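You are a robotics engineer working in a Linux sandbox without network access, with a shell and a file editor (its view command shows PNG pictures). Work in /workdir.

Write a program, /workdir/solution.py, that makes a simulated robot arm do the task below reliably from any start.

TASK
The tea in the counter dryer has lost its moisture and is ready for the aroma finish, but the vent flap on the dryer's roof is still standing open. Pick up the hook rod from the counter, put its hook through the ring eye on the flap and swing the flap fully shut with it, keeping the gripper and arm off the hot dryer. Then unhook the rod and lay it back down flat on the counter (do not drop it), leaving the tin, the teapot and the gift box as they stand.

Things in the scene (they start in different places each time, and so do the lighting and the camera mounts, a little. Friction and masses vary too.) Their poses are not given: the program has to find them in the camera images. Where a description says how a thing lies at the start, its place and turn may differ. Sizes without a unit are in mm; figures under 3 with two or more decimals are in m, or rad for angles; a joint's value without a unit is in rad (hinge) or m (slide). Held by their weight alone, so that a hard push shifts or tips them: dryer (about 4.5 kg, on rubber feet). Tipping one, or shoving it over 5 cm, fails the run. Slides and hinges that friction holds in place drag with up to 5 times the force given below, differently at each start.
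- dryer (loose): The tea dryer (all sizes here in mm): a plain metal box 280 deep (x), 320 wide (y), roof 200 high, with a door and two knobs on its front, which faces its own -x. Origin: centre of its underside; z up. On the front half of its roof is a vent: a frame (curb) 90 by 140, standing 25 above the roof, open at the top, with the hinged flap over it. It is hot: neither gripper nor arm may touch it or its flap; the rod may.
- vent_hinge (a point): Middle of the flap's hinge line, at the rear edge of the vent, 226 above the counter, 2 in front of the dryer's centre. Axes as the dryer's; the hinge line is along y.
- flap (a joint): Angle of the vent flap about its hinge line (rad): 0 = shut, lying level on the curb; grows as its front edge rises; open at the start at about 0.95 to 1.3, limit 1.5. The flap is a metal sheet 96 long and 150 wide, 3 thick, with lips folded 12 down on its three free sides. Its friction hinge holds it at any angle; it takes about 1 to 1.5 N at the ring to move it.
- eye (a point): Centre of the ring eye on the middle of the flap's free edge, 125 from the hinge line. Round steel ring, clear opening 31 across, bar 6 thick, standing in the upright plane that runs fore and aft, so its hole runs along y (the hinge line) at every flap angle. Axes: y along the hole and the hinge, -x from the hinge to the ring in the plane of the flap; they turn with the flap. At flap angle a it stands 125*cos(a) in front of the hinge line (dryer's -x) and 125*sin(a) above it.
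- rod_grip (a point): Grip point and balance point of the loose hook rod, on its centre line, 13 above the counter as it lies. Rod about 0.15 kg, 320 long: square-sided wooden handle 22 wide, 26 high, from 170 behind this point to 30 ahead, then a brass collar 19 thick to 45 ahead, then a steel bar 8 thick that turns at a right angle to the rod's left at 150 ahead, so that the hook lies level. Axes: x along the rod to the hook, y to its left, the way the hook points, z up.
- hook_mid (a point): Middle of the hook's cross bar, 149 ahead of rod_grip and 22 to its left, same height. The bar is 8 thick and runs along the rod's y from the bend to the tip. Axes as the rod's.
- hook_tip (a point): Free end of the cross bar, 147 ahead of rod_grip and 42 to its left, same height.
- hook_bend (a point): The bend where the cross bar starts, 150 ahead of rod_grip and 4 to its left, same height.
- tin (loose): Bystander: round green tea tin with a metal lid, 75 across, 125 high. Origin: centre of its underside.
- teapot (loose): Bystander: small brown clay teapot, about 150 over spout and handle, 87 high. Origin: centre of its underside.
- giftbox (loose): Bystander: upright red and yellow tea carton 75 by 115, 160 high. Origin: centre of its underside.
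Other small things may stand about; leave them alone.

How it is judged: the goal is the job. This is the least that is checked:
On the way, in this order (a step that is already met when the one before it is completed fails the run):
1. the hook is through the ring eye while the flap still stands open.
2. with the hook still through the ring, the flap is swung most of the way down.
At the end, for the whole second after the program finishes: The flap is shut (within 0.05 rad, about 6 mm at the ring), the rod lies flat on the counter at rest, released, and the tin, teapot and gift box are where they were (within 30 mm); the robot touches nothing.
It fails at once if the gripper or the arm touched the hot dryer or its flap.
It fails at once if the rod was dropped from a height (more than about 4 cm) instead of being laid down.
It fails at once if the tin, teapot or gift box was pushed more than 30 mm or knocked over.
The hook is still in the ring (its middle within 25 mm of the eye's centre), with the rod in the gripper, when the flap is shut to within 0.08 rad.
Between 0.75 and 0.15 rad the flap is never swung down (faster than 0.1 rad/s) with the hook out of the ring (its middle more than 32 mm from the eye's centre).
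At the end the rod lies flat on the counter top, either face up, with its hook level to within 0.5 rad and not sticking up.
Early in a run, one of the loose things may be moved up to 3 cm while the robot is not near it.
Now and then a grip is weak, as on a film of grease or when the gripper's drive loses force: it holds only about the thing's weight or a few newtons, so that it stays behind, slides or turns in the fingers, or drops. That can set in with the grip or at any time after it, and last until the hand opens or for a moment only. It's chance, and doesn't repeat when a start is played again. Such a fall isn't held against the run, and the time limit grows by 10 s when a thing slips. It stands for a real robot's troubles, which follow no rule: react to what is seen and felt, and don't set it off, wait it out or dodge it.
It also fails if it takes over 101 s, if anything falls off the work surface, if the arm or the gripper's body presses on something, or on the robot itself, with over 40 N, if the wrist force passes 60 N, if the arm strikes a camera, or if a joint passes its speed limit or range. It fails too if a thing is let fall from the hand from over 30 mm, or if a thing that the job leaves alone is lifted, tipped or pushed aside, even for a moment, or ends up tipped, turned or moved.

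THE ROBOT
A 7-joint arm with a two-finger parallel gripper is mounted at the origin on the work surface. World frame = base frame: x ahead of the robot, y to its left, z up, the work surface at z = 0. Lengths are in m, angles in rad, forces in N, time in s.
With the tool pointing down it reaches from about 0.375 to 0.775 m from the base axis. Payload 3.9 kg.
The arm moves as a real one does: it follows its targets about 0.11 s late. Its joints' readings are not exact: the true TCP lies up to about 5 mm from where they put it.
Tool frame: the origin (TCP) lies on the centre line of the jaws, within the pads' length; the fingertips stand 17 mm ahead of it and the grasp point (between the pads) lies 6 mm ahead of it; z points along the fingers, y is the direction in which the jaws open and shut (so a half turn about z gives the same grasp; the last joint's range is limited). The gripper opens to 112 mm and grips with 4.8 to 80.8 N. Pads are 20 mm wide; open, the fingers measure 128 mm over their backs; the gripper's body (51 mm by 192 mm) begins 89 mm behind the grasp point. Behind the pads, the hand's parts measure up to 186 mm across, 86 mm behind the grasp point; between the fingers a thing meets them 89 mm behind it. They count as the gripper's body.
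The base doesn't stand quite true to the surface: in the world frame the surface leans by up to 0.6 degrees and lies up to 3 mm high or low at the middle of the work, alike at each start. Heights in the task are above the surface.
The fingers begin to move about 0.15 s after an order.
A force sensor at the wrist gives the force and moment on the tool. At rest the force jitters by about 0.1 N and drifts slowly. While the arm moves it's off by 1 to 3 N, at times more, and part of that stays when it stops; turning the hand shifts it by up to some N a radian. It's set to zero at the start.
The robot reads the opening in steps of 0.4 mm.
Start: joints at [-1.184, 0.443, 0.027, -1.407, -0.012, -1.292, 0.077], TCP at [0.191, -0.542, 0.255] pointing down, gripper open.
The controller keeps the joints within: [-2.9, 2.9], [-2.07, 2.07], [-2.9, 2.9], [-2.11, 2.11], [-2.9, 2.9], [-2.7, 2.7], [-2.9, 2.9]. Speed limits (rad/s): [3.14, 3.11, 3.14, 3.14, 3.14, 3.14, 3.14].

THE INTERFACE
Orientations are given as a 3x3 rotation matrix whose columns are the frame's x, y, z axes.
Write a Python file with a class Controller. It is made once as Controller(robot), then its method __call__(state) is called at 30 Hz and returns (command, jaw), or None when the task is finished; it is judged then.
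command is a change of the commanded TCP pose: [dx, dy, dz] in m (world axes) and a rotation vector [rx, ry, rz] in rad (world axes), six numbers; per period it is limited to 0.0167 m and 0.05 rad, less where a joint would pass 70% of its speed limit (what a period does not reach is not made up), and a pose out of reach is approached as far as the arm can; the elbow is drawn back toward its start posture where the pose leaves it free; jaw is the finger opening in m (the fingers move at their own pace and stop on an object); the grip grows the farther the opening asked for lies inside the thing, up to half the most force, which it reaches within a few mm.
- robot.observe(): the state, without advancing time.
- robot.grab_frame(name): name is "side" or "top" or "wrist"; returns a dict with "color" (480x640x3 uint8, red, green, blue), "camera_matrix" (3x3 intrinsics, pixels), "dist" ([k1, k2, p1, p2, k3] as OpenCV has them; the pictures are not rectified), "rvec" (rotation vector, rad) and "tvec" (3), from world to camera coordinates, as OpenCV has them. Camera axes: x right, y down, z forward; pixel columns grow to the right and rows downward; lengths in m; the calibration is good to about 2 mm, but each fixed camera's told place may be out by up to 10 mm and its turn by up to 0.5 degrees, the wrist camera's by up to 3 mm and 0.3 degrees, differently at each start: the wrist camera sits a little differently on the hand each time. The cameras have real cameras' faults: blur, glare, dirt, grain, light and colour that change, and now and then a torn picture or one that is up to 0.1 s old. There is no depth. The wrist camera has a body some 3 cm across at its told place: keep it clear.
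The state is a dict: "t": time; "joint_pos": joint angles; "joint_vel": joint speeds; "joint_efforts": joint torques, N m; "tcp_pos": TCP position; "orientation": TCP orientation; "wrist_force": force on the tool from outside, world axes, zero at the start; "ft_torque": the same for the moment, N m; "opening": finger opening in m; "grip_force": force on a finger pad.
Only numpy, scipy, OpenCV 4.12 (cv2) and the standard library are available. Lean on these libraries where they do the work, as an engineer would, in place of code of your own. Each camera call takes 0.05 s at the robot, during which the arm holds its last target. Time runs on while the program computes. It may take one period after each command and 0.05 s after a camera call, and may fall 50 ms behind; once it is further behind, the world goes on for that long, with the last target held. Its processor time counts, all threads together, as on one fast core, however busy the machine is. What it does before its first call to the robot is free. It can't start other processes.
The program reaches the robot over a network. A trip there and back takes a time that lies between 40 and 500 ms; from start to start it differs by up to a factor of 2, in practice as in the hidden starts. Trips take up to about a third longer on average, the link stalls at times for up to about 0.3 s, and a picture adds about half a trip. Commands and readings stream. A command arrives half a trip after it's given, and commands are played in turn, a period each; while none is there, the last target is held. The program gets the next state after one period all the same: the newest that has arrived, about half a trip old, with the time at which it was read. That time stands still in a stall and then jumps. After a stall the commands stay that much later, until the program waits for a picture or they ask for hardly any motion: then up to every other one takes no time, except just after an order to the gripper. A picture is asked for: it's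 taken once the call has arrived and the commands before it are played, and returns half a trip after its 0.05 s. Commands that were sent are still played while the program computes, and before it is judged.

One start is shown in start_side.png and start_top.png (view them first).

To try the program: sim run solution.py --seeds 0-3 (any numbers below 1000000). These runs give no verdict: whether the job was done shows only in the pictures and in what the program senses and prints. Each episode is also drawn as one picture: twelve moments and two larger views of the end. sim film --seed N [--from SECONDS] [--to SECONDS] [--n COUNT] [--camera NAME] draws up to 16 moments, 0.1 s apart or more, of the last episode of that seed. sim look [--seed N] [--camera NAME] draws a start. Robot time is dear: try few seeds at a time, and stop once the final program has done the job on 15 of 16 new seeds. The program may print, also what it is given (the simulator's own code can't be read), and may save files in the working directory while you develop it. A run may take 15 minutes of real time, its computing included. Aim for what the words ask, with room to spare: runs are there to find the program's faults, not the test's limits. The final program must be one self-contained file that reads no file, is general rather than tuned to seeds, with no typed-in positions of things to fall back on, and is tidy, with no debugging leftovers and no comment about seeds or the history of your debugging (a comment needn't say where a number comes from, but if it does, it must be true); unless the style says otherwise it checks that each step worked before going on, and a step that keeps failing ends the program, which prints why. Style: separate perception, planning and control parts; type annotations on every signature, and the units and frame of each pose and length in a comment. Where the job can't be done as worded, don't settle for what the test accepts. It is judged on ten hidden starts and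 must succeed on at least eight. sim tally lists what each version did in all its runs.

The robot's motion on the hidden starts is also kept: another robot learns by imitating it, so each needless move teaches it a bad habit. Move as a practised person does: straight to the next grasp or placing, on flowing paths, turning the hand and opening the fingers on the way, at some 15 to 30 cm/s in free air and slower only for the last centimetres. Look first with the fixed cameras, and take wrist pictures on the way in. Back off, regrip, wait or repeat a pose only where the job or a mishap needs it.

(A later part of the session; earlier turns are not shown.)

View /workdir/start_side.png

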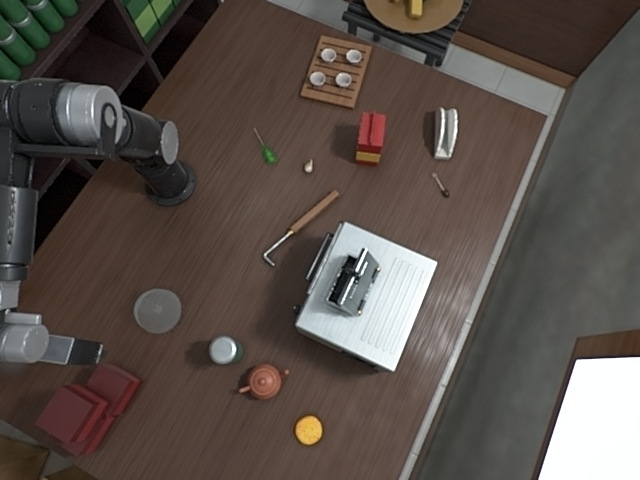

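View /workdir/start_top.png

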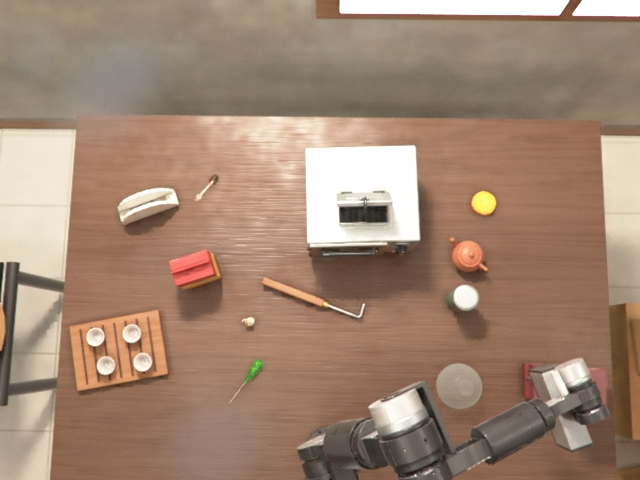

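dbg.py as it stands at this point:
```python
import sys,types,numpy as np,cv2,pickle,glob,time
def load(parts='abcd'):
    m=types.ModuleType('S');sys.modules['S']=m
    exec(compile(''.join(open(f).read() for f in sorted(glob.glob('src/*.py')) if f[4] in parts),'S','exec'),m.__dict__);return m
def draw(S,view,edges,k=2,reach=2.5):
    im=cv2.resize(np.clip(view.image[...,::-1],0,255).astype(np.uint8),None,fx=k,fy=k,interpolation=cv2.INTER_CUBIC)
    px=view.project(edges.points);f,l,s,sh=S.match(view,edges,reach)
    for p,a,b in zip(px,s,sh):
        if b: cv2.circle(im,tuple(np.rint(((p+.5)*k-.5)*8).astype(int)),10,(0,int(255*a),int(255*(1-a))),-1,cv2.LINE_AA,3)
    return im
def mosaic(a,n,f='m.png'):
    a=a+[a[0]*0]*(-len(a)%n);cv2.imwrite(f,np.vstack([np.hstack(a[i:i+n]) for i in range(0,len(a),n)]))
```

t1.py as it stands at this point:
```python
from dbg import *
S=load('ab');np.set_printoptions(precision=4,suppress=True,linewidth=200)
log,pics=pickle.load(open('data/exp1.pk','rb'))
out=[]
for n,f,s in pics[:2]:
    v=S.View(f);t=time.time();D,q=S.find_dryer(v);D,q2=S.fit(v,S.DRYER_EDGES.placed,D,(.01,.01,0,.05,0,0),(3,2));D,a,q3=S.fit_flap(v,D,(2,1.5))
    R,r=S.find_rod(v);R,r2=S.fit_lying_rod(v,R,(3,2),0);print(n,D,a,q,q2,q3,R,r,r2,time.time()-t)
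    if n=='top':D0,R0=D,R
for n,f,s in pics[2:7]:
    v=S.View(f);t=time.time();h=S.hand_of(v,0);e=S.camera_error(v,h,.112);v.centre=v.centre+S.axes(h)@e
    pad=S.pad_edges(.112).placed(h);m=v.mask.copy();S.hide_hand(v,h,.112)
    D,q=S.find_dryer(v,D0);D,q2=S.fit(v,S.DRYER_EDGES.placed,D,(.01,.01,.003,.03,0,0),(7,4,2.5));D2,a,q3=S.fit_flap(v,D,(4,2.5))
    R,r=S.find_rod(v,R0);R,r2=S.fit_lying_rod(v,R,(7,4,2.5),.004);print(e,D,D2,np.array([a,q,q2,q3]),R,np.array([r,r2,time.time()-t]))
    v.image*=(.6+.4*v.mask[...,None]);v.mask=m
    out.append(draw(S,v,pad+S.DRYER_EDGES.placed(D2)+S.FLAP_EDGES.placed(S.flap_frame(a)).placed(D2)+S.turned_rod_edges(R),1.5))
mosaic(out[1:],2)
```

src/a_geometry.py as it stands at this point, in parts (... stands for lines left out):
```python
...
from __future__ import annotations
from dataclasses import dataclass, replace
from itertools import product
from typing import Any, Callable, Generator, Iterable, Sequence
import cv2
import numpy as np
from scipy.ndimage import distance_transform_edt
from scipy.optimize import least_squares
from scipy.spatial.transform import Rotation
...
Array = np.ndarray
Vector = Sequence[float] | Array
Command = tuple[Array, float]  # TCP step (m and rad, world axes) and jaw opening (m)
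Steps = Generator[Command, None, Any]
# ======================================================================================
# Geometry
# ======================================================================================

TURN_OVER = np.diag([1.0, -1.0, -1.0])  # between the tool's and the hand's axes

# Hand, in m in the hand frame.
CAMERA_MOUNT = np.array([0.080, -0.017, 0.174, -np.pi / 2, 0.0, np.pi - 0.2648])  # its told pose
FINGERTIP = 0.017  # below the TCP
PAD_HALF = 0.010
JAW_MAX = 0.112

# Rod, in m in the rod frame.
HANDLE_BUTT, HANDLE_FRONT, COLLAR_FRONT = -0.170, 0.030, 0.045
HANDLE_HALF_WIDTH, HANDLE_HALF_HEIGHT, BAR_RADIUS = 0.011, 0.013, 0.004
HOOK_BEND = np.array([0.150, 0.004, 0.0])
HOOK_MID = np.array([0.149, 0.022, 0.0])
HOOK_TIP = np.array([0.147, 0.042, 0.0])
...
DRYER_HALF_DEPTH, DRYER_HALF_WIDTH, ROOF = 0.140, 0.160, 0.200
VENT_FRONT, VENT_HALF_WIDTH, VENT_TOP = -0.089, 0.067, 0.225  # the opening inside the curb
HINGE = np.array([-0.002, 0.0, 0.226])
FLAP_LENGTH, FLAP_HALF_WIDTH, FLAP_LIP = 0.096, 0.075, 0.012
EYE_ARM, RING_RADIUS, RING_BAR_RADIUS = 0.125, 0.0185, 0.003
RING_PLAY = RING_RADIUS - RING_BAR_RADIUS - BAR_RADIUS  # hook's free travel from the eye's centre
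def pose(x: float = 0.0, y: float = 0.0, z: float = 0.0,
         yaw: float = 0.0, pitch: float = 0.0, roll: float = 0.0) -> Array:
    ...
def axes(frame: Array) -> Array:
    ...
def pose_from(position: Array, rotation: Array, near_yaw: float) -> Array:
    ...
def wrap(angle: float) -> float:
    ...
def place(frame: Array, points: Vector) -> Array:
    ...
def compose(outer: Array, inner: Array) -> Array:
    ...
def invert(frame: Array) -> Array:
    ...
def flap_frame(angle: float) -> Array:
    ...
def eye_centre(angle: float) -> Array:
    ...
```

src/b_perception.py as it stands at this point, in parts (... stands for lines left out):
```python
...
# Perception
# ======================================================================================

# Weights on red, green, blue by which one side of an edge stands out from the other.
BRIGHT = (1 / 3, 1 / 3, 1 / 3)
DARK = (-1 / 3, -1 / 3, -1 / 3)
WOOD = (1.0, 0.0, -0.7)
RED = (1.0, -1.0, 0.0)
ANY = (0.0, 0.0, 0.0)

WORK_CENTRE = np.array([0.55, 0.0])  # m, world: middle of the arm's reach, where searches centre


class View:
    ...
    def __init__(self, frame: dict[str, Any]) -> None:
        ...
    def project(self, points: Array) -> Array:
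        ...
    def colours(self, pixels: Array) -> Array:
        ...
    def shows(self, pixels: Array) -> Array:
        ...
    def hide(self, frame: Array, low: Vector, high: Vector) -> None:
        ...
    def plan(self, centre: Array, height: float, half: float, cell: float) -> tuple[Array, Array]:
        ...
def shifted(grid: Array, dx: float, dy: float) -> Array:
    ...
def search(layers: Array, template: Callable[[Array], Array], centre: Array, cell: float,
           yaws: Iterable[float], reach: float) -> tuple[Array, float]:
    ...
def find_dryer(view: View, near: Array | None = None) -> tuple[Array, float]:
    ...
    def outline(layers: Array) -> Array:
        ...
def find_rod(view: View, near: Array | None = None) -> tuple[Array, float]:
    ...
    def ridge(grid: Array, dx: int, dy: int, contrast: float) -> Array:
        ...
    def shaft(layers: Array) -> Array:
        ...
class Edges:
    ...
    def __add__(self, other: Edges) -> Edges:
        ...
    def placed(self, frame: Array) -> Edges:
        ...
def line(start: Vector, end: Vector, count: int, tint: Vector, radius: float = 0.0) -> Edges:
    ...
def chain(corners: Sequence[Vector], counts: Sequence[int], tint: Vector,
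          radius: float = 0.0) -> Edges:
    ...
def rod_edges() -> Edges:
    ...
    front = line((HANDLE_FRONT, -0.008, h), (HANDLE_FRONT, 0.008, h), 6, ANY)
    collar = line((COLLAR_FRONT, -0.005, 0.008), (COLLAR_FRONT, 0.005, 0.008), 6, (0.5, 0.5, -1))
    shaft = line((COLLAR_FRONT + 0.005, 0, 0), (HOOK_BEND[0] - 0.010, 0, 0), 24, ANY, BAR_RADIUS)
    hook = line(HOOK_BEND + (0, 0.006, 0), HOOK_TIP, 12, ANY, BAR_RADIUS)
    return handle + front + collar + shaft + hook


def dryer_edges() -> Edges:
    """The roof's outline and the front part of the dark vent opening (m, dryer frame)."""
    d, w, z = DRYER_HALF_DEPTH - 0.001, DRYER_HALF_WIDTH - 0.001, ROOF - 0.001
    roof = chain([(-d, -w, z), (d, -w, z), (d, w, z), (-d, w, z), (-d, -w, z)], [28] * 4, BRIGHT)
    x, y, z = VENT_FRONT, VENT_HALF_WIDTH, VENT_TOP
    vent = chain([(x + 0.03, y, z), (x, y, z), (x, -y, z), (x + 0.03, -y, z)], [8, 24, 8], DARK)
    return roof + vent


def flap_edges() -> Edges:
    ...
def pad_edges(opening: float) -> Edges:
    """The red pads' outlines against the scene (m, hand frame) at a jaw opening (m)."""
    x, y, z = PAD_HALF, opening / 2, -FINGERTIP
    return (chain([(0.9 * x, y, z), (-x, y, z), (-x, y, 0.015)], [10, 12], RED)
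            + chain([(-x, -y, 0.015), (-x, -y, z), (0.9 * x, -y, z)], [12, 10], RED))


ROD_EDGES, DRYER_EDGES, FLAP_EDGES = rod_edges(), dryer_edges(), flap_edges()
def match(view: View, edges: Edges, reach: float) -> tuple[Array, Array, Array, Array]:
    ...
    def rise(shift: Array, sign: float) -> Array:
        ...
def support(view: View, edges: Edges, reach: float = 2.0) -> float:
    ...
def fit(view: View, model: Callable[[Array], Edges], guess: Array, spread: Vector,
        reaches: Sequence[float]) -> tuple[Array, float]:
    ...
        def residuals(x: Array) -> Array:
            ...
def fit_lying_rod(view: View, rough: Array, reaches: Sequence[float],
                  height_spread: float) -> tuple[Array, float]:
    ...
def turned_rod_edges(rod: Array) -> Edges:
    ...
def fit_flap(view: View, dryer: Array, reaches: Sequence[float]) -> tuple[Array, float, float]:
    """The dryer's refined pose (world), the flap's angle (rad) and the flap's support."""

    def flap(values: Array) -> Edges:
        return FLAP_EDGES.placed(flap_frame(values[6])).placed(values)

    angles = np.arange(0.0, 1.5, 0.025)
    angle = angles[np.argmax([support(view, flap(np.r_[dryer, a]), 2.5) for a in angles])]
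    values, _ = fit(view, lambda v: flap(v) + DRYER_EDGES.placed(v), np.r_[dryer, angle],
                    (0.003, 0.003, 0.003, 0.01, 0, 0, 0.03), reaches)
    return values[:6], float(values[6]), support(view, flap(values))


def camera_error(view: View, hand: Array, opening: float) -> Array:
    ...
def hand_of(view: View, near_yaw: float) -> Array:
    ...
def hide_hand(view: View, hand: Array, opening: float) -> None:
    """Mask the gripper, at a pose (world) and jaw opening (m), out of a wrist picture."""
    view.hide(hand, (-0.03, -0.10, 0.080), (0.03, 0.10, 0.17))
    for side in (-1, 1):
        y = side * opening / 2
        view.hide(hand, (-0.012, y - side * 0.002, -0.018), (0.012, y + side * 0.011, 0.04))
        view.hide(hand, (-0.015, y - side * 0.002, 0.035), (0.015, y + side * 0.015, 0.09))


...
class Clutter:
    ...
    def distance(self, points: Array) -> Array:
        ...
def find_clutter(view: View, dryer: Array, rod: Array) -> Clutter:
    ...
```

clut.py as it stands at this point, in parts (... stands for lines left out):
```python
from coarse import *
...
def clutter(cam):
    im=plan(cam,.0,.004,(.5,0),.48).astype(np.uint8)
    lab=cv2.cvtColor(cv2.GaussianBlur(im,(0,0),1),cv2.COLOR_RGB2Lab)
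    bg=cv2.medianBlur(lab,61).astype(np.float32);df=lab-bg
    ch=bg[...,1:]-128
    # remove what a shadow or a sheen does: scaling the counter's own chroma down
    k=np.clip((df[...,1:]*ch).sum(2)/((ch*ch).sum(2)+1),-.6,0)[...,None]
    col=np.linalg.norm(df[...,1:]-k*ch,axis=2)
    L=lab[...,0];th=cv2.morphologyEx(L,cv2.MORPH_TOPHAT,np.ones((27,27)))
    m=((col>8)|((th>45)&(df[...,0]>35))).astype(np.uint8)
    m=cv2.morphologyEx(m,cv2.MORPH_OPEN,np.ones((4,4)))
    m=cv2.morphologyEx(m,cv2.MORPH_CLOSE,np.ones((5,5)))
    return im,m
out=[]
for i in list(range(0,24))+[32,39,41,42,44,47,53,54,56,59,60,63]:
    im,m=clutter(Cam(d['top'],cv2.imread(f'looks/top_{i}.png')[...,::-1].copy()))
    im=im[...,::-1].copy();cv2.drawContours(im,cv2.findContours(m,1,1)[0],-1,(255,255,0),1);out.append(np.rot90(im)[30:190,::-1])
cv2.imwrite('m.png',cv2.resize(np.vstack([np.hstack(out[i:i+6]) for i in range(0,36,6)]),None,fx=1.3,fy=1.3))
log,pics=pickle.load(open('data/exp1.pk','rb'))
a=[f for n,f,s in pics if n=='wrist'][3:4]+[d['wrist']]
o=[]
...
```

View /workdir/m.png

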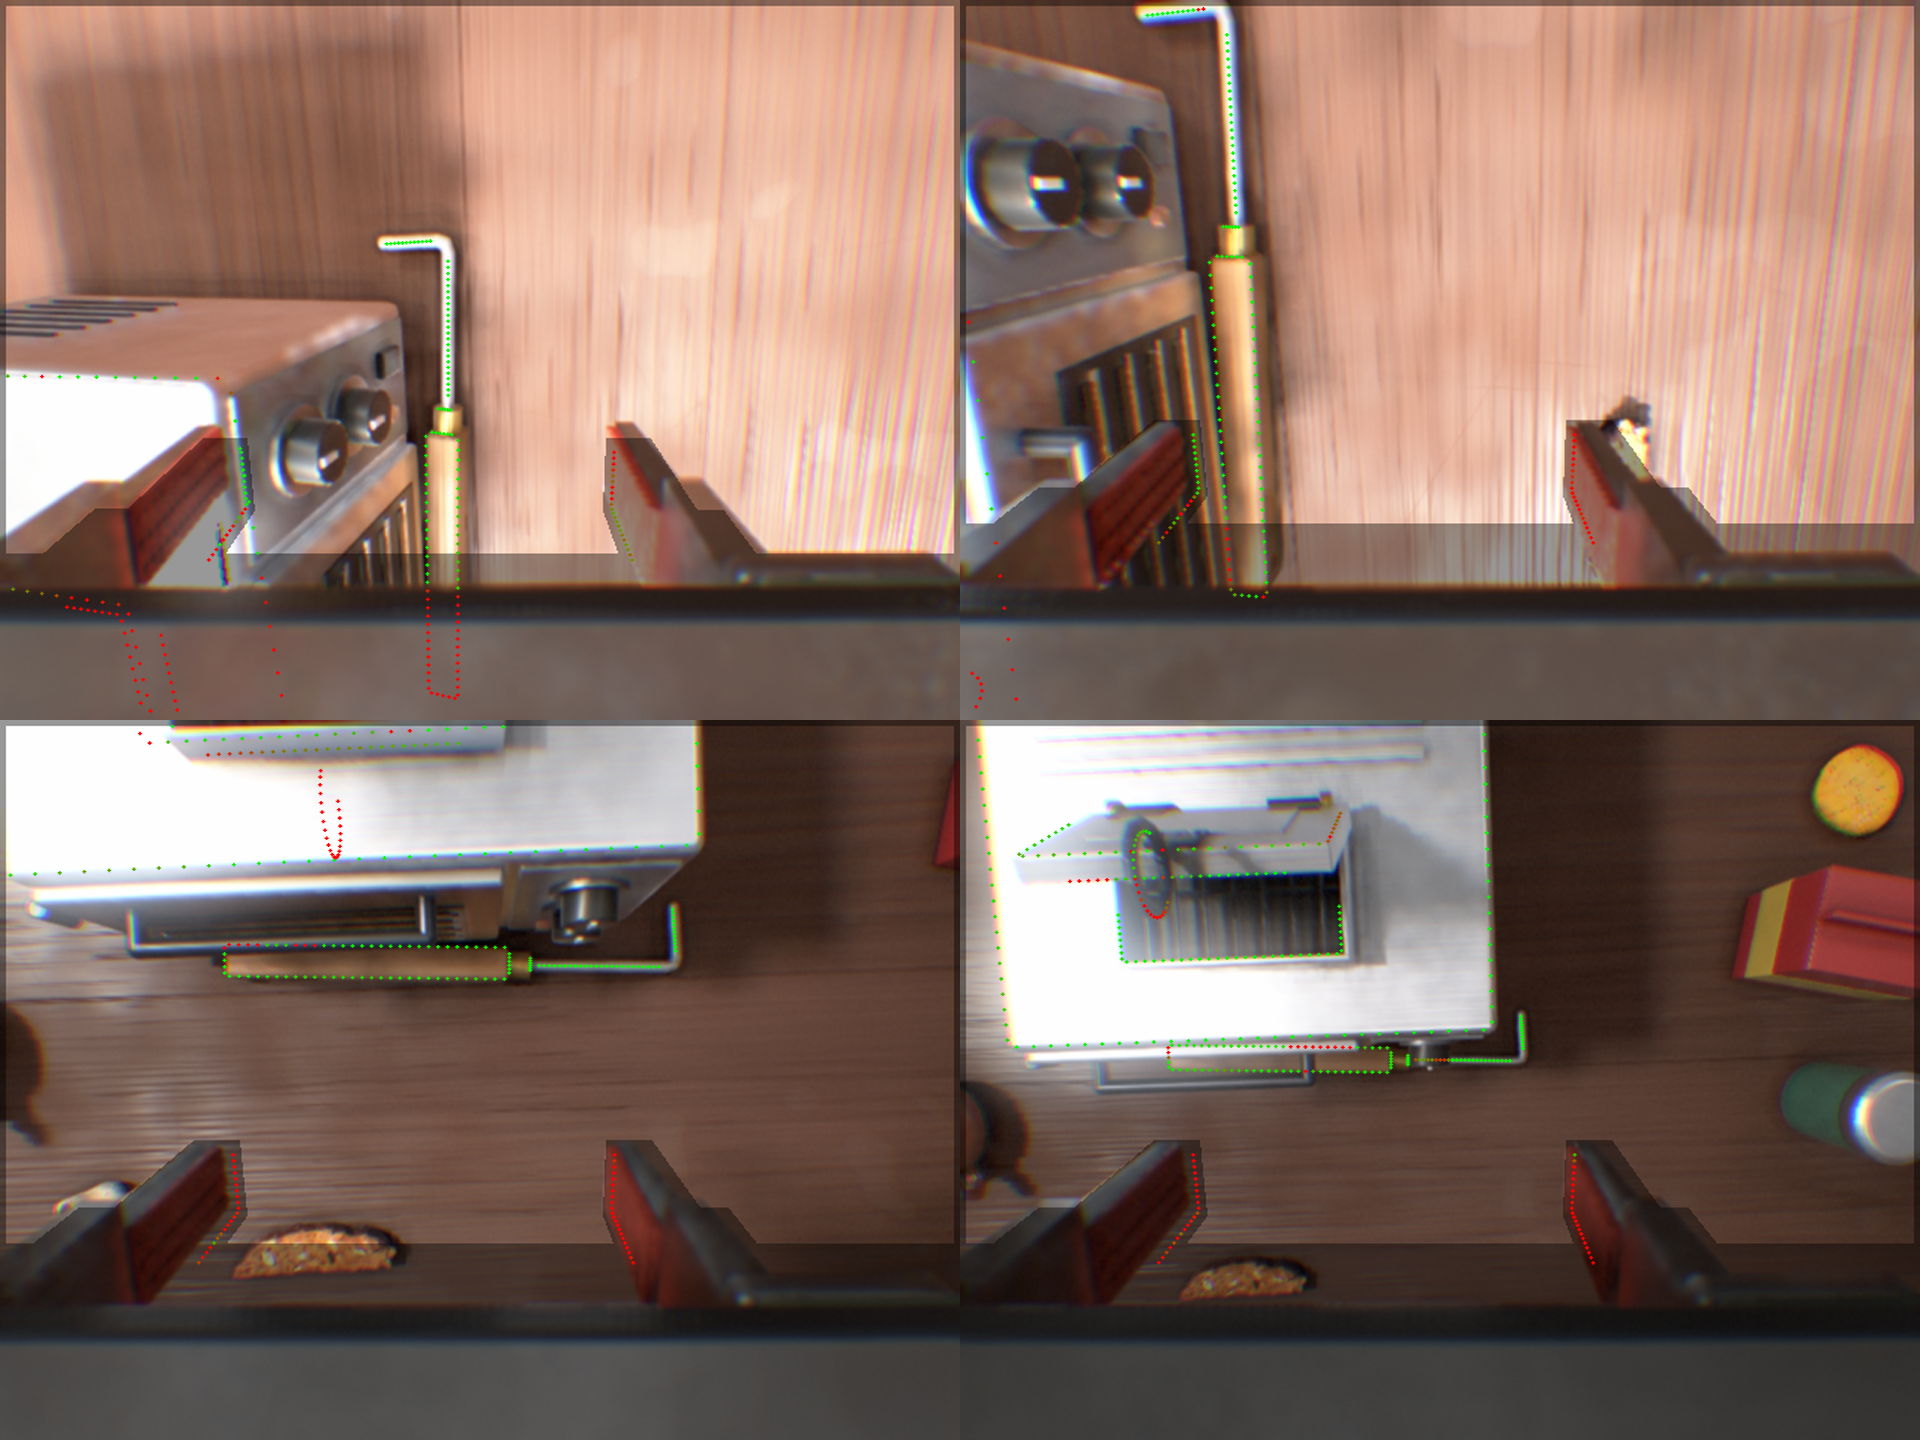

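```bash
cd /workdir; python3 - <<'E'
import re
def sub(f,a,b):
    s=open(f).read();assert a in s,a;open(f,'w').write(s.replace(a,b))
sub('src/a_geometry.py','[0.080, -0.017, 0.174, -np.pi / 2, 0.0, np.pi - 0.2648]','[0.0801, -0.0170, 0.1740, -1.5716, 0.0003, 2.8773]')
f='src/b_perception.py'
sub(f,'RED = (1.0, -1.0, 0.0)','RED = (0.7, -1.0, 0.0)')
sub(f,'''chain([(0.9 * x, y, z), (-x, y, z), (-x, y, 0.015)], [10, 12], RED)
            + chain([(-x, -y, 0.015), (-x, -y, z), (0.9 * x, -y, z)], [12, 10], RED))''','''chain([(-x, y, 0.015), (-x, y, z), (0.9 * x, y, z)], [12, 10], RED)
            + chain([(0.9 * x, -y, z), (-x, -y, z), (-x, -y, 0.015)], [10, 12], RED))''')
sub(f,'''def dryer_edges() -> Edges:
    """The roof's outline and the front part of the dark vent opening (m, dryer frame)."""
    d, w, z = DRYER_HALF_DEPTH - 0.001, DRYER_HALF_WIDTH - 0.001, ROOF - 0.001
    roof = chain([(-d, -w, z), (d, -w, z), (d, w, z), (-d, w, z), (-d, -w, z)], [28] * 4, BRIGHT)''','''def dryer_edges(inset: float = 0.002) -> Edges:
    """The roof's outline and the front part of the dark vent opening (m, dryer frame).

    The roof's rim is rounded, so its bright part ends an inset (m) short of the walls.
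    """
    d, w, z = DRYER_HALF_DEPTH - inset, DRYER_HALF_WIDTH - inset, ROOF
    roof = chain([(-d, -w, z), (d, -w, z), (d, w, z), (-d, w, z), (-d, -w, z)], [20] * 4, BRIGHT)''')
sub(f,'''flap(v) + DRYER_EDGES.placed(v), np.r_[dryer, angle],
                    (0.003, 0.003, 0.003, 0.01, 0, 0, 0.03), reaches)''','''flap(v) + dryer_edges(v[7]).placed(v),
                    np.r_[dryer, angle, 0.002], (0.003, 0.003, 0.001, 0.01, 0, 0, 0.03, 0.002),
                    reaches)''')
sub(f,'(-0.03, -0.10, 0.080), (0.03, 0.10, 0.17)','(-0.026, -0.10, 0.080), (0.026, 0.10, 0.17)')
E
cat > src/c_planning.py <<'E'
# ======================================================================================
# Planning
# ======================================================================================

# The arm: each joint's axis, and the offset (m) to the next joint in the frame it turns.
JOINT_AXES = np.array([(0, 0, 1), (0, 1, 0), (0, 0, 1), (0, -1, 0), (0, 0, 1), (0, -1, 0),
                       (0, 0, 1)], float)
LINKS = np.array([(0, 0.0764, 0.2766), (0, 0, 0.4656), (0, -0.0687, 0), (0, 0, 0.3869),
                  (0, -0.0463, 0), (0, 0, 0.3344), (0, 0, 0)])
JOINT_LIMITS = np.array([2.9, 2.07, 2.9, 2.11, 2.9, 2.7, 2.9]) - 0.02
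MAX_HAND_TURN = 2.8  # rad, hand's yaw away from the direction in which the arm reaches

TRAVEL_HEIGHT = 0.26  # m, world: TCP and rod pass over the dryer's roof and the bystanders
TIP_GAP = 0.005  # m, from the fingertips to the counter at a grasp
GRASP_JAW = 0.060  # m, opening for a plain grasp and for letting go
WANTED_GAP, LEAST_GAP = 0.018, 0.003  # m, from the hand to the dryer
CLUTTER_DOUBT = 0.015  # m, extra room for things seen only by a fixed camera

FAST, NEAR, SLOW = 0.28, 0.15, 0.06  # m/s
TURN_ARM = 0.21  # m of path that a turn of 1 rad counts for
ACCELERATION = 0.7  # m/s^2
PERIOD = 1 / 30

# Solid parts of the dryer as (low, high) corners in m in the dryer frame.
DRYER_BOXES = np.array([
    [(-0.143, -0.160, 0.000), (0.140, 0.160, 0.200)],  # housing
    [(-0.151, -0.075, 0.010), (-0.140, 0.160, 0.192)],  # door
    [(-0.180, -0.042, 0.158), (-0.140, 0.124, 0.182)],  # door handle
    [(-0.167, -0.140, 0.080), (-0.140, -0.100, 0.180)],  # knobs
    [(-0.098, -0.075, 0.200), (0.005, 0.075, 0.370)],  # vent and open flap
])


@dataclass(frozen=True)
class Waypoint:
    """A hand pose (world), the speed (m/s) on the way there and the jaw opening (m) on arrival."""

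    hand: Array
    speed: float = FAST
    jaw: float | None = None  # None: as before
    blend: float = 0.0  # m before the waypoint at which the path may start to cut the corner


@dataclass(frozen=True)
class Grasp:
    """The way from above down to the rod. The last waypoint is the upright hand about it."""

    path: list[Waypoint]
    gap: float  # m, least distance of the hand from the dryer


def box_surface(low: Vector, high: Vector, step: float) -> Array:
    """Points (m) about a step apart on the faces of a box."""
    ticks = [np.linspace(a, b, int(np.ceil(abs(b - a) / step)) + 1) for a, b in zip(low, high)]
    grid = np.stack(np.meshgrid(*ticks), -1).reshape(-1, 3)
    return grid[(np.isclose(grid, low) | np.isclose(grid, high)).any(1)]


def wrist_surface() -> Array:
    """Points (m, hand frame) on the gripper's body, the wrist camera and the wrist."""
    rings = [(0.05 * np.cos(t), 0.05 * np.sin(t), z)
             for t in np.arange(0, 2 * np.pi, 0.4) for z in np.arange(0.19, 0.31, 0.025)]
    return np.vstack([box_surface((-0.026, -0.096, 0.080), (0.026, 0.096, 0.185), 0.014), rings,
                      box_surface(CAMERA_MOUNT[:3] - 0.016, CAMERA_MOUNT[:3] + 0.016, 0.016)])


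WRIST_POINTS = wrist_surface()
FINGER_POINTS = np.vstack([  # m, the left finger from its pad's face
    box_surface((-PAD_HALF, 0, -FINGERTIP), (PAD_HALF, 0.008, 0.035), 0.02),
    box_surface((-0.014, 0, 0.035), (0.014, 0.012, 0.080), 0.02)])
ROD_POINTS = np.vstack([  # m, rod frame
    box_surface((HANDLE_BUTT, -0.011, -0.013), (COLLAR_FRONT, 0.011, 0.013), 0.03),
    np.linspace((COLLAR_FRONT, 0, 0), HOOK_BEND + (BAR_RADIUS, 0, 0), 8),
    np.linspace(HOOK_BEND, HOOK_TIP + BAR_RADIUS, 4)])


def hand_points(hand: Array, opening: float) -> Array:
    """Points (m, world) on the surface of the hand at a pose (world) and jaw opening (m)."""
    finger = FINGER_POINTS + (0, opening / 2, 0)
    return place(hand, np.vstack([WRIST_POINTS, finger, finger * (1, -1, 1)]))


def reachable(hand: Array) -> bool:
    """Whether the arm can take a hand pose (world) with its elbow up, by inverse kinematics."""
    heading = np.arctan2(hand[1], hand[0])
    joints = np.array([heading, 0.5, 0.0, -1.7, 0.0, -0.9, heading - hand[3]])
    goal = axes(hand) @ np.diag([-1.0, 1.0, -1.0])  # axes of the last link
    mobility = np.array([1, 1, 0.3, 1, 1, 1, 1])
    for _ in range(14):
        turn, point, origins, spins = np.eye(3), np.zeros(3), [], []
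        for axis, link, angle in zip(JOINT_AXES, LINKS, joints):
            origins.append(point)
            spins.append(turn @ axis)
            turn = turn @ cv2.Rodrigues(axis * angle)[0]
            point = point + turn @ link
        error = np.r_[hand[:3] - point, cv2.Rodrigues(goal @ turn.T)[0].ravel()]
        if np.abs(error).max() < 1e-3:
            return bool((np.abs(joints) <= JOINT_LIMITS).all())
        jacobian = np.hstack([np.cross(spins, point - np.array(origins)), spins]).T * mobility
        joints += mobility * np.clip(np.linalg.lstsq(jacobian, error, rcond=None)[0], -0.4, 0.4)
    return False


@dataclass
class Scene:
    """What is known of the counter; poses are in the world frame."""

    dryer: Array
    rod: Array
    clutter: Clutter

    def dryer_gap(self, points: Array) -> float:
        """Least distance (m) of points (m, world) from the dryer; below 0 inside it."""
        local = ((points - self.dryer[:3]) @ axes(self.dryer))[:, None]
        beyond = np.maximum(DRYER_BOXES[:, 0] - local, local - DRYER_BOXES[:, 1])
        outside = np.linalg.norm(np.maximum(beyond, 0), axis=2)
        return float((outside + np.minimum(beyond.max(2), 0)).min())

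    def crowding(self, points: Array) -> float:
        """Cost of coming nearer than wanted to anything with these points (m, world)."""
        to_clutter = self.clutter.distance(points).min() - CLUTTER_DOUBT
        return (150 * max(WANTED_GAP - self.dryer_gap(points), 0)
                + 40 * max(WANTED_GAP - to_clutter, 0))

    def outward(self, point: Array) -> Array:
        """Level unit vector (world) from the nearest part of the dryer toward a point (m, world)."""
        local = place(invert(self.dryer), point)[:2]
        half = np.array([DRYER_HALF_DEPTH, DRYER_HALF_WIDTH])
        away = local - np.clip(local, -half, half)
        away = away / np.linalg.norm(away) if away.any() else np.array([-1.0, 0.0])
        return axes(self.dryer) @ np.r_[away, 0.0]


def moved(frame: Array, shift: Vector) -> Array:
    """A pose shifted by a vector (m) in its parent's axes."""
    return frame + np.r_[shift, 0, 0, 0]


def along(hands: Sequence[Array], count: int) -> list[Array]:
    """Poses spaced along the straight legs between poses, count to a leg."""
    return [hand for a, b in zip(hands, hands[1:]) for hand in np.linspace(a, b, count + 1)[1:]]


def entry_pose(side: int, twist: float, lean: float, opening: float) -> Array:
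    """Hand pose (upright rod frame) with one finger just beside the handle's balance point.

    That finger is on the rod's left (side 1) or right (-1). The hand is twisted about the vertical
    and leans about its jaw axis (rad); the jaw opening (m) puts the other finger well away.
    """
    hand = pose(yaw=twist, pitch=lean)
    tip_height = TIP_GAP + PAD_HALF * abs(np.sin(lean))
    overhang = PAD_HALF / np.cos(lean) + (2 * HANDLE_HALF_HEIGHT - tip_height) * abs(np.tan(lean))
    beside = HANDLE_HALF_WIDTH + 0.004 + overhang * abs(np.sin(twist))
    tip = np.array([0.0, side * beside, tip_height - HANDLE_HALF_HEIGHT])
    return moved(hand, tip - place(hand, (0, side * opening / 2, -FINGERTIP)))


def plan_grasp(scene: Scene) -> Grasp | None:
    """The simplest safe way to get the fingers about the rod, or None if there is none.

    The hand is too wide to stand over a rod that lies close to the dryer. It then reaches in with
    one finger behind the handle, and draws the rod out as it rights itself and closes.
    """
    heading = np.arctan2(scene.rod[1], scene.rod[0])
    turn = np.clip(wrap(scene.rod[3] - heading), -MAX_HAND_TURN, MAX_HAND_TURN)
    rod = pose(*scene.rod[:3], yaw=heading + turn)
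    height = TIP_GAP + FINGERTIP - HANDLE_HALF_HEIGHT

    def upright(side: int, draw: float) -> Array:
        return compose(rod, pose(y=-side * draw, z=height))

    def closing_cost(side: int, draw: float) -> float:
        hand = upright(side, draw)
        cost = scene.crowding(hand_points(hand, 0.04)) + 5 * draw
        return cost + 40 * max(0.02 - scene.clutter.distance(place(hand, ROD_POINTS)).min(), 0)

    draws = np.arange(0.0, 0.125, 0.01)
    closings = {side: sorted((closing_cost(side, d), d) for d in draws) for side in (1, -1)}
    entries = [(0.0, side, 0.0, 0.0, GRASP_JAW) for side in (0, 1, -1)]
    for side, twist, lean, opening in product((1, -1), np.arange(-5, 6) * 0.22,
                                              (0, 0.15, 0.3, 0.45), (0.085, JAW_MAX)):
        fits = opening * np.cos(twist) - 0.05 * abs(np.sin(twist)) * (0.4 + lean) > 0.03
        if fits and (abs(twist) > 0.1 or not lean):
            entries.append((0.5 * abs(twist) + 0.7 * lean + opening, side, twist,
                            -side * np.sign(-twist) * lean, opening))

    best, best_cost = None, np.inf
    for effort, side, twist, lean, opening in sorted(entries):
        if effort + closings[side or 1][0][0] >= best_cost and side:
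            continue
        entry = compose(rod, entry_pose(side, twist, lean, opening)) if side else upright(1, 0.0)
        cost = effort + scene.crowding(hand_points(entry, opening))
        sweep = opening / 2 - HANDLE_HALF_WIDTH - 0.004
        options = [(c, d) for c, d in closings[side] if d >= sweep] if side else [
            (closing_cost(1, 0.0), 0.0)]
        if cost + options[0][0] >= best_cost or not reachable(entry):
            continue
        back = axes(entry)[:, 2]
        above, near = moved(entry, 0.14 * back), moved(entry, 0.035 * back)
        for closing, draw in options:
            if cost + closing >= best_cost:
                break
            final = upright(side, draw)
            passed = [hand_points(h, opening) for h in (above, (above + near) / 2, near, entry)]
            passed += [hand_points(entry + u * (final - entry), opening + u * (0.04 - opening))
                       for u in (0.25, 0.5, 0.75, 1.0)]
            points = np.vstack(passed)
            total = max(cost + closing, effort + 5 * draw + scene.crowding(points))
            gap = scene.dryer_gap(points)
            if total < best_cost and gap > LEAST_GAP and reachable(final):
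                path = [Waypoint(above, FAST, opening, 0.05), Waypoint(near, FAST, blend=0.01),
                        Waypoint(entry, SLOW)]
                if side:
                    path.append(Waypoint(final, 1.5 * SLOW, 0.04))
                best, best_cost = Grasp(path, gap), total
                break
    return best


def hover_pose(grasp: Grasp) -> Array:
    """Upright hand pose (world) on the way to a grasp, from which the wrist camera sees the rod."""
    above, final = grasp.path[0].hand, grasp.path[-1].hand
    return pose(final[0], final[1], TRAVEL_HEIGHT, above[3])


def plan_carry(scene: Scene, low: Array, high: Array, held: Array) -> list[Array]:
    """Via poses (hand, world) between a pose with the rod on the counter and one at the dryer.

    held is the rod's pose in the hand frame. The rod rises clear of what overhangs it and turns
    only above the bystanders.
    """
    out = scene.outward(low[:3])
    options = []
    for retreat, early, back in product((0.0, 0.025, 0.05, 0.08), (0.25, 0.0), (0.0, 0.05, 0.1)):
        first = moved(low, retreat * out + (0, 0, 0.06))
        second = moved(low, retreat * out + (0, 0, 0.19 if early else TRAVEL_HEIGHT - 0.03))
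        second[3] += early * np.clip(high[3] - low[3], -0.6, 0.6)
        third = second + 0.7 * (high - second)
        third[2] = high[2] - 0.15 * (high[2] - second[2])
        third = moved(third, -back * axes(scene.dryer)[:, 0])
        options.append((4 * retreat + 3 * back - early, [first, second, third]))
    best, best_cost = options[0][1], np.inf
    for effort, vias in sorted(options, key=lambda option: option[0]):
        if effort >= best_cost:
            break
        hands = along([*vias, high], 4)[:-1] + vias[:1]
        cost = effort + max(scene.crowding(place(compose(h, held), ROD_POINTS)) for h in hands)
        if cost < best_cost:
            cost += max(scene.crowding(hand_points(h, 0.03)) for h in hands[::2])
        if cost < best_cost and reachable(vias[0]):
            best, best_cost = vias, cost
    return best


def hook_pose(dryer: Array, held: Array, spot: Vector, pitch: float = 0.0) -> Array:
    """Hand pose (world) that has the hook's middle at a spot (m, dryer frame), along the hinge.

    held is the rod's pose in the hand frame; pitch (rad) lowers the hook end of the rod.
    """
    rod = pose(pitch=pitch, roll=0.0 if hook_side(held) > 0 else np.pi)
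    rod = moved(rod, spot - place(rod, HOOK_MID))
    return compose(compose(dryer, rod), invert(held))


def hook_side(held: Array) -> int:
    """1 if the hook of the rod (pose, hand frame) points to the hand's left, else -1."""
    return 1 if np.cos(held[5]) > 0 else -1


def trajectory(start: Array, jaw: float, path: Sequence[Waypoint]) -> Array:
    """Rows of hand pose (world) and jaw opening (m), one a period, from rest to rest."""
    weights = np.r_[1, 1, 1, [TURN_ARM] * 3, 0.3]
    knots = [np.r_[start, jaw]]
    for waypoint in path:
        knots.append(np.r_[waypoint.hand, knots[-1][6] if waypoint.jaw is None else waypoint.jaw])
    lengths = np.linalg.norm(np.diff(knots, axis=0) * weights, axis=1) + 1e-9

    points, limits = [knots[0]], [0.0]
    for i, waypoint in enumerate(path):
        corner = knots[i + 1]
        cut = min(waypoint.blend, lengths[i] / 2, lengths[i + 1] / 2) if i + 1 < len(path) else 0
        leave = corner + (knots[i] - corner) * cut / lengths[i]
        piece = list(np.linspace(points[-1], leave, int(lengths[i] / 0.002) + 3)[1:])
        limits += [waypoint.speed] * len(piece)
        if cut:
            join = corner + (knots[i + 2] - corner) * cut / lengths[i + 1]
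            u = np.linspace(0, 1, int(cut / 0.001) + 3)[1:, None]
            piece += list((1 - u) ** 2 * leave + 2 * u * (1 - u) * corner + u ** 2 * join)
            bend = np.linalg.norm((leave - 2 * corner + join) * weights) / (2 * cut ** 2) + 1e-9
            speeds = np.linspace(waypoint.speed, path[i + 1].speed, len(u))
            limits += list(np.minimum(speeds, np.sqrt(1.5 * ACCELERATION / bend)))
        else:
            limits[-1] = 0.0
        points += piece

    steps = np.linalg.norm(np.diff(points, axis=0) * weights, axis=1) + 1e-9
    reach = 2 * ACCELERATION * np.r_[0, np.cumsum(steps)]
    squares = np.square(limits)
    squares = np.minimum(np.minimum.accumulate(squares - reach) + reach,
                         np.minimum.accumulate((squares + reach)[::-1])[::-1] - reach)
    speeds = np.sqrt(np.maximum(squares, 0))
    times = np.r_[0, np.cumsum(2 * steps / (speeds[:-1] + speeds[1:] + 1e-6))]
    ticks = np.linspace(0, times[-1], int(times[-1] / PERIOD) + 2)[1:]
    return np.column_stack([np.interp(ticks, times, column) for column in np.transpose(points)])


E
cat > t2.py <<'E'
from dbg import *
import os
S=load('abc');np.set_printoptions(precision=3,suppress=True,linewidth=200)
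d=pickle.load(open(glob.glob('data/s1_*')[0],'rb'))
if not os.path.exists('data/scenes.pk') or len(sys.argv)>1:
    L=[]
    for i in range(64):
        f=dict(d['top']);f['color']=cv2.imread(f'looks/top_{i}.png')[...,::-1].copy();v=S.View(f);v.centre[0]-=.015
        D,q=S.find_dryer(v);D,q2=S.fit(v,S.DRYER_EDGES.placed,D,(.01,.01,0,.05,0,0),(3,2))
        R,r=S.find_rod(v);R,r2=S.fit_lying_rod(v,R,(3,2),0);c=S.find_clutter(v,D,R);L.append((D,R,vars(c),np.array([q,q2,r,r2])))
    pickle.dump(L,open('data/scenes.pk','wb'))
for i,(D,R,c,q) in enumerate(pickle.load(open('data/scenes.pk','rb'))):
    sc=S.Scene(D,R,S.Clutter(**c));t=time.time();g=S.plan_grasp(sc);t=time.time()-t
    rel=S.compose(S.invert(D),R);s=f'{i} {q.round(2)} r={np.hypot(*R[:2]):.2f} rel={rel[[0,1,3,5]]} t={t:.2f} '
    if g is None: print(s,'NONE');continue
    e=S.compose(S.invert(R),g.path[2].hand);f=S.compose(S.invert(R),g.path[-1].hand)
    held=S.pose(z=-.009);hi=S.hook_pose(D,held,S.eye_centre(1.1)+(0.01,-.05,.1),-.15);t=time.time();vi=S.plan_carry(sc,g.path[-1].hand,hi,held);t=time.time()-t
    rg=min(sc.dryer_gap(S.place(S.compose(h,held),S.ROD_POINTS)) for h in S.along([g.path[-1].hand,*vi,hi],10))
    cl=sc.clutter.distance(np.vstack([S.hand_points(g.path[2].hand,g.path[0].jaw),S.hand_points(g.path[-1].hand,.04)])).min()
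    print(s,f'gap {g.gap:.3f} cl {cl:.3f} tw {e[3]:.2f} ln {e[4]:.2f} w {g.path[0].jaw:.3f} draw {f[1]:.3f} | rodgap {rg:.3f} ret {np.linalg.norm(vi[0][:2]-g.path[-1].hand[:2]):.3f} {t:.2f}')
E
python3 t2.py; python3 t1.py | cut -c1-150
```

```text
0 [0.99 0.98 0.99 0.95] r=0.54 rel=[-0.235  0.098 -1.867  0.   ] t=4.17  NONE
1 [0.96 0.99 0.99 0.95] r=0.49 rel=[-0.249  0.017  1.588  0.   ] t=0.31  gap 0.013 cl 0.125 tw 0.00 ln 0.00 w 0.112 draw 0.050 | rodgap 0.011 ret 0.000 0.01
2 [0.97 0.98 0.98 0.94] r=0.49 rel=[-0.311  0.088  2.194  0.   ] t=0.03  gap 0.038 cl 0.092 tw 0.00 ln 0.00 w 0.060 draw 0.000 | rodgap 0.031 ret 0.000 0.01
3 [0.98 0.99 0.97 0.91] r=0.51 rel=[-0.275 -0.063 -0.971  0.   ] t=0.10  gap 0.024 cl 0.148 tw 0.00 ln 0.00 w 0.085 draw -0.030 | rodgap 0.021 ret 0.000 0.02
4 [0.98 0.99 0.89 0.93] r=0.45 rel=[-0.229 -0.18   1.54   0.   ] t=1.88  gap 0.004 cl 0.175 tw -0.00 ln 0.00 w 0.060 draw 0.020 | rodgap 0.041 ret 0.000 0.18
5 [0.99 0.99 0.99 0.94] r=0.56 rel=[-0.25   0.071  1.581  0.   ] t=0.31  gap 0.014 cl 0.056 tw -0.00 ln 0.00 w 0.112 draw 0.050 | rodgap 0.012 ret 0.000 0.01
6 [0.98 0.99 0.99 0.97] r=0.60 rel=[-0.161  0.208 -2.211  0.   ] t=1.43  gap 0.010 cl 0.062 tw 0.66 ln 0.00 w 0.112 draw -0.080 | rodgap 0.019 ret 0.000 0.03
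7 [0.98 0.99 0.92 0.93] r=0.50 rel=[-0.315  0.05  -0.291  0.   ] t=0.04  gap 0.044 cl 0.090 tw -0.00 ln 0.00 w 0.060 draw 0.000 | rodgap 0.012 ret 0.050 0.03
8 [0.99 0.99 0.98 0.92] r=0.49 rel=[-0.287 -0.023  0.49   0.   ] t=0.04  gap 0.020 cl 0.080 tw -0.00 ln 0.00 w 0.085 draw 0.030 | rodgap 0.011 ret 0.050 0.03
9 [0.97 0.99 0.98 0.93] r=0.56 rel=[-0.223  0.143  1.091  0.   ] t=7.45  NONE
10 [0.98 0.99 0.99 0.96] r=0.49 rel=[-0.328 -0.035  0.95   0.   ] t=0.04  gap 0.061 cl 0.062 tw 0.00 ln 0.00 w 0.060 draw 0.000 | rodgap 0.010 ret 0.000 0.01
11 [0.62 0.84 0.94 0.86] r=0.55 rel=[-0.313  0.242  2.437  0.   ] t=0.03  gap 0.131 cl 0.040 tw 0.00 ln 0.00 w 0.060 draw 0.000 | rodgap 0.027 ret 0.025 0.01
12 [0.99 0.99 1.   0.96] r=0.53 rel=[-0.146 -0.222  0.104  0.   ] t=0.39  gap 0.005 cl 0.136 tw -0.00 ln 0.00 w 0.112 draw -0.060 | rodgap 0.028 ret 0.000 0.01
13 [0.91 0.97 0.94 0.88] r=0.54 rel=[-0.281  0.127  2.224  0.   ] t=0.03  gap 0.038 cl 0.040 tw 0.00 ln 0.00 w 0.060 draw 0.000 | rodgap 0.020 ret 0.025 0.01
14 [0.98 0.98 0.71 0.74] r=0.61 rel=[-0.203  0.013  1.425  0.   ] t=7.38  NONE
15 [0.98 0.99 0.99 0.95] r=0.52 rel=[-0.167 -0.28   0.266  0.   ] t=0.03  gap 0.032 cl 0.074 tw 0.00 ln 0.00 w 0.060 draw 0.000 | rodgap 0.022 ret 0.000 0.01
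16 [0.97 0.99 0.99 0.96] r=0.55 rel=[-0.17  -0.253 -0.256  0.   ] t=0.11  gap 0.028 cl 0.072 tw 0.00 ln 0.00 w 0.085 draw -0.030 | rodgap 0.040 ret 0.000 0.01
17 [0.99 0.99 0.91 0.91] r=0.50 rel=[-0.301 -0.052 -0.144  0.   ] t=0.04  gap 0.036 cl 0.175 tw 0.00 ln 0.00 w 0.060 draw 0.000 | rodgap 0.002 ret 0.080 0.04
18 [0.96 0.99 0.66 0.89] r=0.48 rel=[-0.258 -0.159 -0.666  0.   ] t=0.04  gap 0.021 cl 0.168 tw -0.00 ln 0.00 w 0.060 draw -0.020 | rodgap 0.023 ret 0.000 0.01
19 [0.98 0.98 0.97 0.94] r=0.51 rel=[-0.283  0.024  0.775  0.   ] t=0.03  gap 0.022 cl 0.091 tw 0.00 ln 0.00 w 0.060 draw 0.020 | rodgap 0.011 ret 0.050 0.02
20 [0.99 0.99 0.99 0.94] r=0.45 rel=[-0.336 -0.152 -1.496  0.   ] t=0.04  gap 0.074 cl 0.174 tw 0.00 ln 0.00 w 0.060 draw 0.000 | rodgap 0.046 ret 0.000 0.01
21 [0.97 0.99 0.96 0.93] r=0.59 rel=[-0.215  0.059 -1.694  0.   ] t=5.62  NONE
22 [0.99 0.98 0.97 0.92] r=0.43 rel=[-0.285  0.256  0.885  0.   ] t=0.03  gap 0.068 cl 0.108 tw 0.00 ln 0.00 w 0.060 draw 0.000 | rodgap 0.017 ret 0.000 0.01
23 [0.97 0.97 0.97 0.93] r=0.56 rel=[-0.319  0.135  0.658  0.   ] t=0.04  gap 0.059 cl 0.052 tw 0.00 ln 0.00 w 0.060 draw 0.000 | rodgap 0.040 ret 0.000 0.02
24 [0.99 0.99 0.95 0.93] r=0.54 rel=[-0.188 -0.049 -1.616  0.   ] t=7.47  NONE
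25 [0.97 0.98 0.92 0.9 ] r=0.47 rel=[-0.322 -0.023 -0.202  0.   ] t=0.04  gap 0.048 cl 0.041 tw 0.00 ln 0.00 w 0.060 draw 0.000 | rodgap 0.014 ret 0.050 0.02
26 [0.98 0.99 0.99 0.95] r=0.49 rel=[-0.278  0.149  1.473  0.   ] t=0.03  gap 0.019 cl 0.145 tw -0.00 ln 0.00 w 0.060 draw 0.020 | rodgap 0.015 ret 0.000 0.01
27 [0.92 0.98 0.97 0.92] r=0.64 rel=[-0.218  0.255  1.615  0.   ] t=0.04  gap 0.070 cl 0.077 tw -0.00 ln 0.00 w 0.060 draw 0.000 | rodgap 0.026 ret 0.000 0.01
28 [0.94 0.97 0.96 0.9 ] r=0.44 rel=[-0.192 -0.332  0.5    0.   ] t=0.04  gap 0.104 cl 0.095 tw 0.00 ln 0.00 w 0.060 draw 0.000 | rodgap 0.030 ret 0.000 0.01
29 [0.99 0.99 0.97 0.9 ] r=0.55 rel=[-0.184 -0.245 -1.405  0.   ] t=0.04  gap 0.046 cl 0.093 tw -0.00 ln 0.00 w 0.060 draw -0.020 | rodgap 0.054 ret 0.050 0.03
30 [0.98 0.99 0.97 0.92] r=0.60 rel=[-0.14   0.314  2.761  0.   ] t=0.09  gap 0.021 cl 0.026 tw -0.44 ln 0.00 w 0.112 draw 0.060 | rodgap 0.006 ret 0.050 0.03
31 [0.97 0.98 0.97 0.92] r=0.51 rel=[-0.257 -0.01  -1.152  0.   ] t=0.25  gap 0.017 cl 0.099 tw -0.22 ln 0.00 w 0.112 draw -0.050 | rodgap 0.019 ret 0.000 0.02
32 [0.95 0.94 0.88 0.82] r=0.55 rel=[-0.228  0.034  0.986  0.   ] t=4.24  gap 0.010 cl 0.096 tw 0.22 ln -0.45 w 0.112 draw 0.080 | rodgap 0.036 ret 0.000 0.02
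33 [0.99 0.99 0.97 0.95] r=0.45 rel=[-0.292 -0.145  0.261  0.   ] t=0.04  gap 0.026 cl 0.062 tw 0.00 ln 0.00 w 0.060 draw 0.000 | rodgap 0.002 ret 0.025 0.13
34 [0.99 0.99 0.97 0.95] r=0.46 rel=[-0.314  0.14  -0.227  0.   ] t=0.04  gap 0.040 cl 0.044 tw 0.00 ln 0.00 w 0.060 draw -0.000 | rodgap 0.006 ret 0.025 0.13
35 [0.99 0.99 0.97 0.94] r=0.48 rel=[-0.233  0.133 -1.682  0.   ] t=6.85  NONE
36 [0.96 0.98 0.94 0.86] r=0.62 rel=[-0.177  0.223  1.466  0.   ] t=0.04  gap 0.026 cl 0.120 tw 0.00 ln 0.00 w 0.060 draw 0.000 | rodgap 0.022 ret 0.025 0.01
37 [0.99 0.99 0.96 0.96] r=0.48 rel=[-0.305 -0.007 -0.513  0.   ] t=0.04  gap 0.044 cl 0.136 tw 0.00 ln 0.00 w 0.060 draw 0.000 | rodgap 0.005 ret 0.050 0.03
38 [0.95 0.98 0.97 0.95] r=0.59 rel=[-0.24  -0.162  2.108  0.   ] t=0.18  gap 0.020 cl 0.068 tw 0.00 ln 0.00 w 0.112 draw 0.050 | rodgap 0.029 ret 0.025 0.02
39 [0.94 0.98 0.77 0.8 ] r=0.54 rel=[-0.203  0.014 -1.606  0.   ] t=7.27  NONE
40 [0.98 0.99 0.98 0.94] r=0.50 rel=[-0.285 -0.035  1.79   0.   ] t=0.03  gap 0.021 cl 0.062 tw 0.00 ln 0.00 w 0.060 draw 0.020 | rodgap 0.018 ret 0.000 0.01
41 [0.98 0.97 0.96 0.91] r=0.61 rel=[-0.198 -0.177  2.259  0.   ] t=4.52  NONE
42 [0.98 0.98 0.89 0.84] r=0.59 rel=[-0.207  0.278  1.405  0.   ] t=0.03  gap 0.077 cl 0.062 tw 0.00 ln 0.00 w 0.060 draw 0.000 | rodgap 0.025 ret 0.000 0.04
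43 [0.99 0.99 0.91 0.92] r=0.44 rel=[-0.254  0.045 -1.827  0.   ] t=4.35  NONE
44 [0.98 0.98 0.99 0.95] r=0.55 rel=[-0.07   0.343 -2.142  0.   ] t=0.03  gap 0.102 cl 0.062 tw 0.00 ln 0.00 w 0.060 draw 0.000 | rodgap -0.007 ret 0.025 0.08
45 [0.99 0.99 0.99 0.95] r=0.54 rel=[-0.235 -0.025  1.277  0.   ] t=2.13  gap 0.014 cl 0.062 tw 0.22 ln -0.45 w 0.112 draw 0.070 | rodgap 0.010 ret 0.000 0.01
46 [0.98 0.99 0.91 0.84] r=0.60 rel=[-0.189 -0.223 -0.286  0.   ] t=0.21  gap 0.020 cl 0.023 tw -0.22 ln 0.00 w 0.112 draw -0.050 | rodgap 0.039 ret 0.000 0.01
47 [0.98 0.97 0.89 0.89] r=0.46 rel=[-0.305 -0.167  0.632  0.   ] t=0.03  gap 0.041 cl 0.062 tw 0.00 ln 0.00 w 0.060 draw 0.000 | rodgap 0.012 ret 0.050 0.03
48 [0.98 0.99 0.98 0.95] r=0.51 rel=[-0.296  0.302  2.055  0.   ] t=0.04  gap 0.155 cl 0.093 tw 0.00 ln 0.00 w 0.060 draw 0.000 | rodgap 0.036 ret 0.000 0.01
49 [0.99 0.99 0.99 0.93] r=0.53 rel=[-0.227 -0.149 -0.659  0.   ] t=0.40  gap 0.019 cl 0.113 tw 0.66 ln 0.00 w 0.112 draw -0.070 | rodgap 0.032 ret 0.000 0.01
50 [0.99 0.99 0.98 0.94] r=0.50 rel=[-0.288  0.044 -0.676  0.   ] t=0.04  gap 0.028 cl 0.095 tw 0.00 ln 0.00 w 0.060 draw -0.000 | rodgap -0.001 ret 0.080 0.04
51 [0.98 0.98 0.95 0.94] r=0.49 rel=[-0.206 -0.1   -1.075  0.   ] t=6.06  NONE
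52 [0.98 0.99 0.98 0.94] r=0.53 rel=[-0.249  0.042 -1.165  0.   ] t=0.34  gap 0.020 cl 0.045 tw -0.22 ln -0.45 w 0.112 draw -0.060 | rodgap 0.024 ret 0.000 0.02
53 [0.99 0.99 0.98 0.94] r=0.59 rel=[-0.145  0.298 -2.564  0.   ] t=0.03  gap 0.043 cl 0.062 tw 0.00 ln 0.00 w 0.060 draw 0.000 | rodgap 0.042 ret 0.000 0.04
54 [0.92 0.97 0.99 0.95] r=0.58 rel=[-0.194  0.017  1.331  0.   ] t=6.21  NONE
55 [0.97 0.99 0.96 0.92] r=0.57 rel=[-0.21  -0.103 -0.732  0.   ] t=0.35  gap 0.009 cl 0.134 tw -0.22 ln -0.45 w 0.112 draw -0.090 | rodgap 0.025 ret 0.000 0.01
56 [0.96 0.98 0.83 0.9 ] r=0.55 rel=[-0.178  0.189  0.276  0.   ] t=2.75  gap 0.004 cl 0.062 tw 0.22 ln -0.45 w 0.085 draw 0.100 | rodgap 0.005 ret 0.000 0.01
57 [0.99 0.99 0.92 0.93] r=0.58 rel=[-0.149 -0.237  0.084  0.   ] t=0.22  gap 0.021 cl 0.009 tw -0.22 ln 0.00 w 0.112 draw -0.050 | rodgap 0.030 ret 0.000 0.01
58 [0.97 0.99 0.97 0.91] r=0.43 rel=[-0.256 -0.267  0.887  0.   ] t=0.03  gap 0.058 cl 0.066 tw -0.00 ln 0.00 w 0.060 draw -0.020 | rodgap 0.006 ret 0.050 0.02
59 [0.96 0.95 0.74 0.75] r=0.52 rel=[-0.224 -0.127  1.8    0.   ] t=6.25  NONE
60 [0.98 0.99 0.79 0.87] r=0.63 rel=[-0.015  0.313 -1.65   0.   ] t=0.03  gap 0.057 cl 0.117 tw 0.00 ln 0.00 w 0.060 draw 0.000 | rodgap -0.012 ret 0.080 0.08
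61 [0.95 0.97 0.97 0.9 ] r=0.54 rel=[-0.171  0.235  0.959  0.   ] t=0.05  gap 0.021 cl 0.062 tw 0.22 ln 0.00 w 0.085 draw 0.040 | rodgap 0.011 ret 0.000 0.05
62 [0.98 0.99 0.98 0.94] r=0.48 rel=[-0.299  0.037 -0.136  0.   ] t=0.03  gap 0.024 cl 0.124 tw -0.00 ln 0.00 w 0.060 draw 0.000 | rodgap -0.003 ret 0.050 0.09
63 [0.99 0.99 0.91 0.91] r=0.48 rel=[-0.254 -0.101  1.518  0.   ] t=0.03  gap 0.019 cl 0.140 tw -0.00 ln 0.00 w 0.085 draw 0.030 | rodgap 0.010 ret 0.000 0.01
top [ 0.7114  0.0493 -0.      0.0034  0.      0.    ] 1.0616374443152747 0.9880997538566589 0.9894448959939633 0.7229871767688 [ 0.5217  0.0027  0.013
side [ 0.722   0.0259 -0.0001  0.0051  0.      0.    ] 1.1172919783879214 0.990226686000824 0.9655072945105717 0.6871855512601834 [ 0.5342 -0.0214  0.
[-0.0019 -0.0026 -0.0004] [0.6927 0.0277 0.0006 0.0084 0.     0.    ] [0.6928 0.0278 0.0007 0.0077 0.     0.    ] [0.7439 0.2742 0.325  0.3068] [ 0.53
[-0.0035 -0.0019  0.0036] [ 0.7136  0.033  -0.0001 -0.0052  0.      0.    ] [ 0.7134  0.0331 -0.0001 -0.0045  0.      0.    ] [0.     0.1259 0.4438 0.
[ 0.0012 -0.0013  0.0049] [ 0.7138  0.0491 -0.     -0.1116  0.      0.    ] [ 0.7137  0.0491 -0.0001 -0.111   0.      0.    ] [0.     0.0348 0.1731 0.
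[-0.0019 -0.0026 -0.0008] [ 0.7242  0.0359 -0.0002  0.0021  0.      0.    ] [ 0.7242  0.0358 -0.0002  0.001   0.      0.    ] [0.0967 0.276  0.9069 0.
[-0.0018 -0.0027 -0.0008] [ 0.7257  0.0348 -0.0037 -0.0013  0.      0.    ] [ 0.7255  0.0348 -0.0034 -0.0023  0.      0.    ] [1.0775 0.5661 0.96   0.
```

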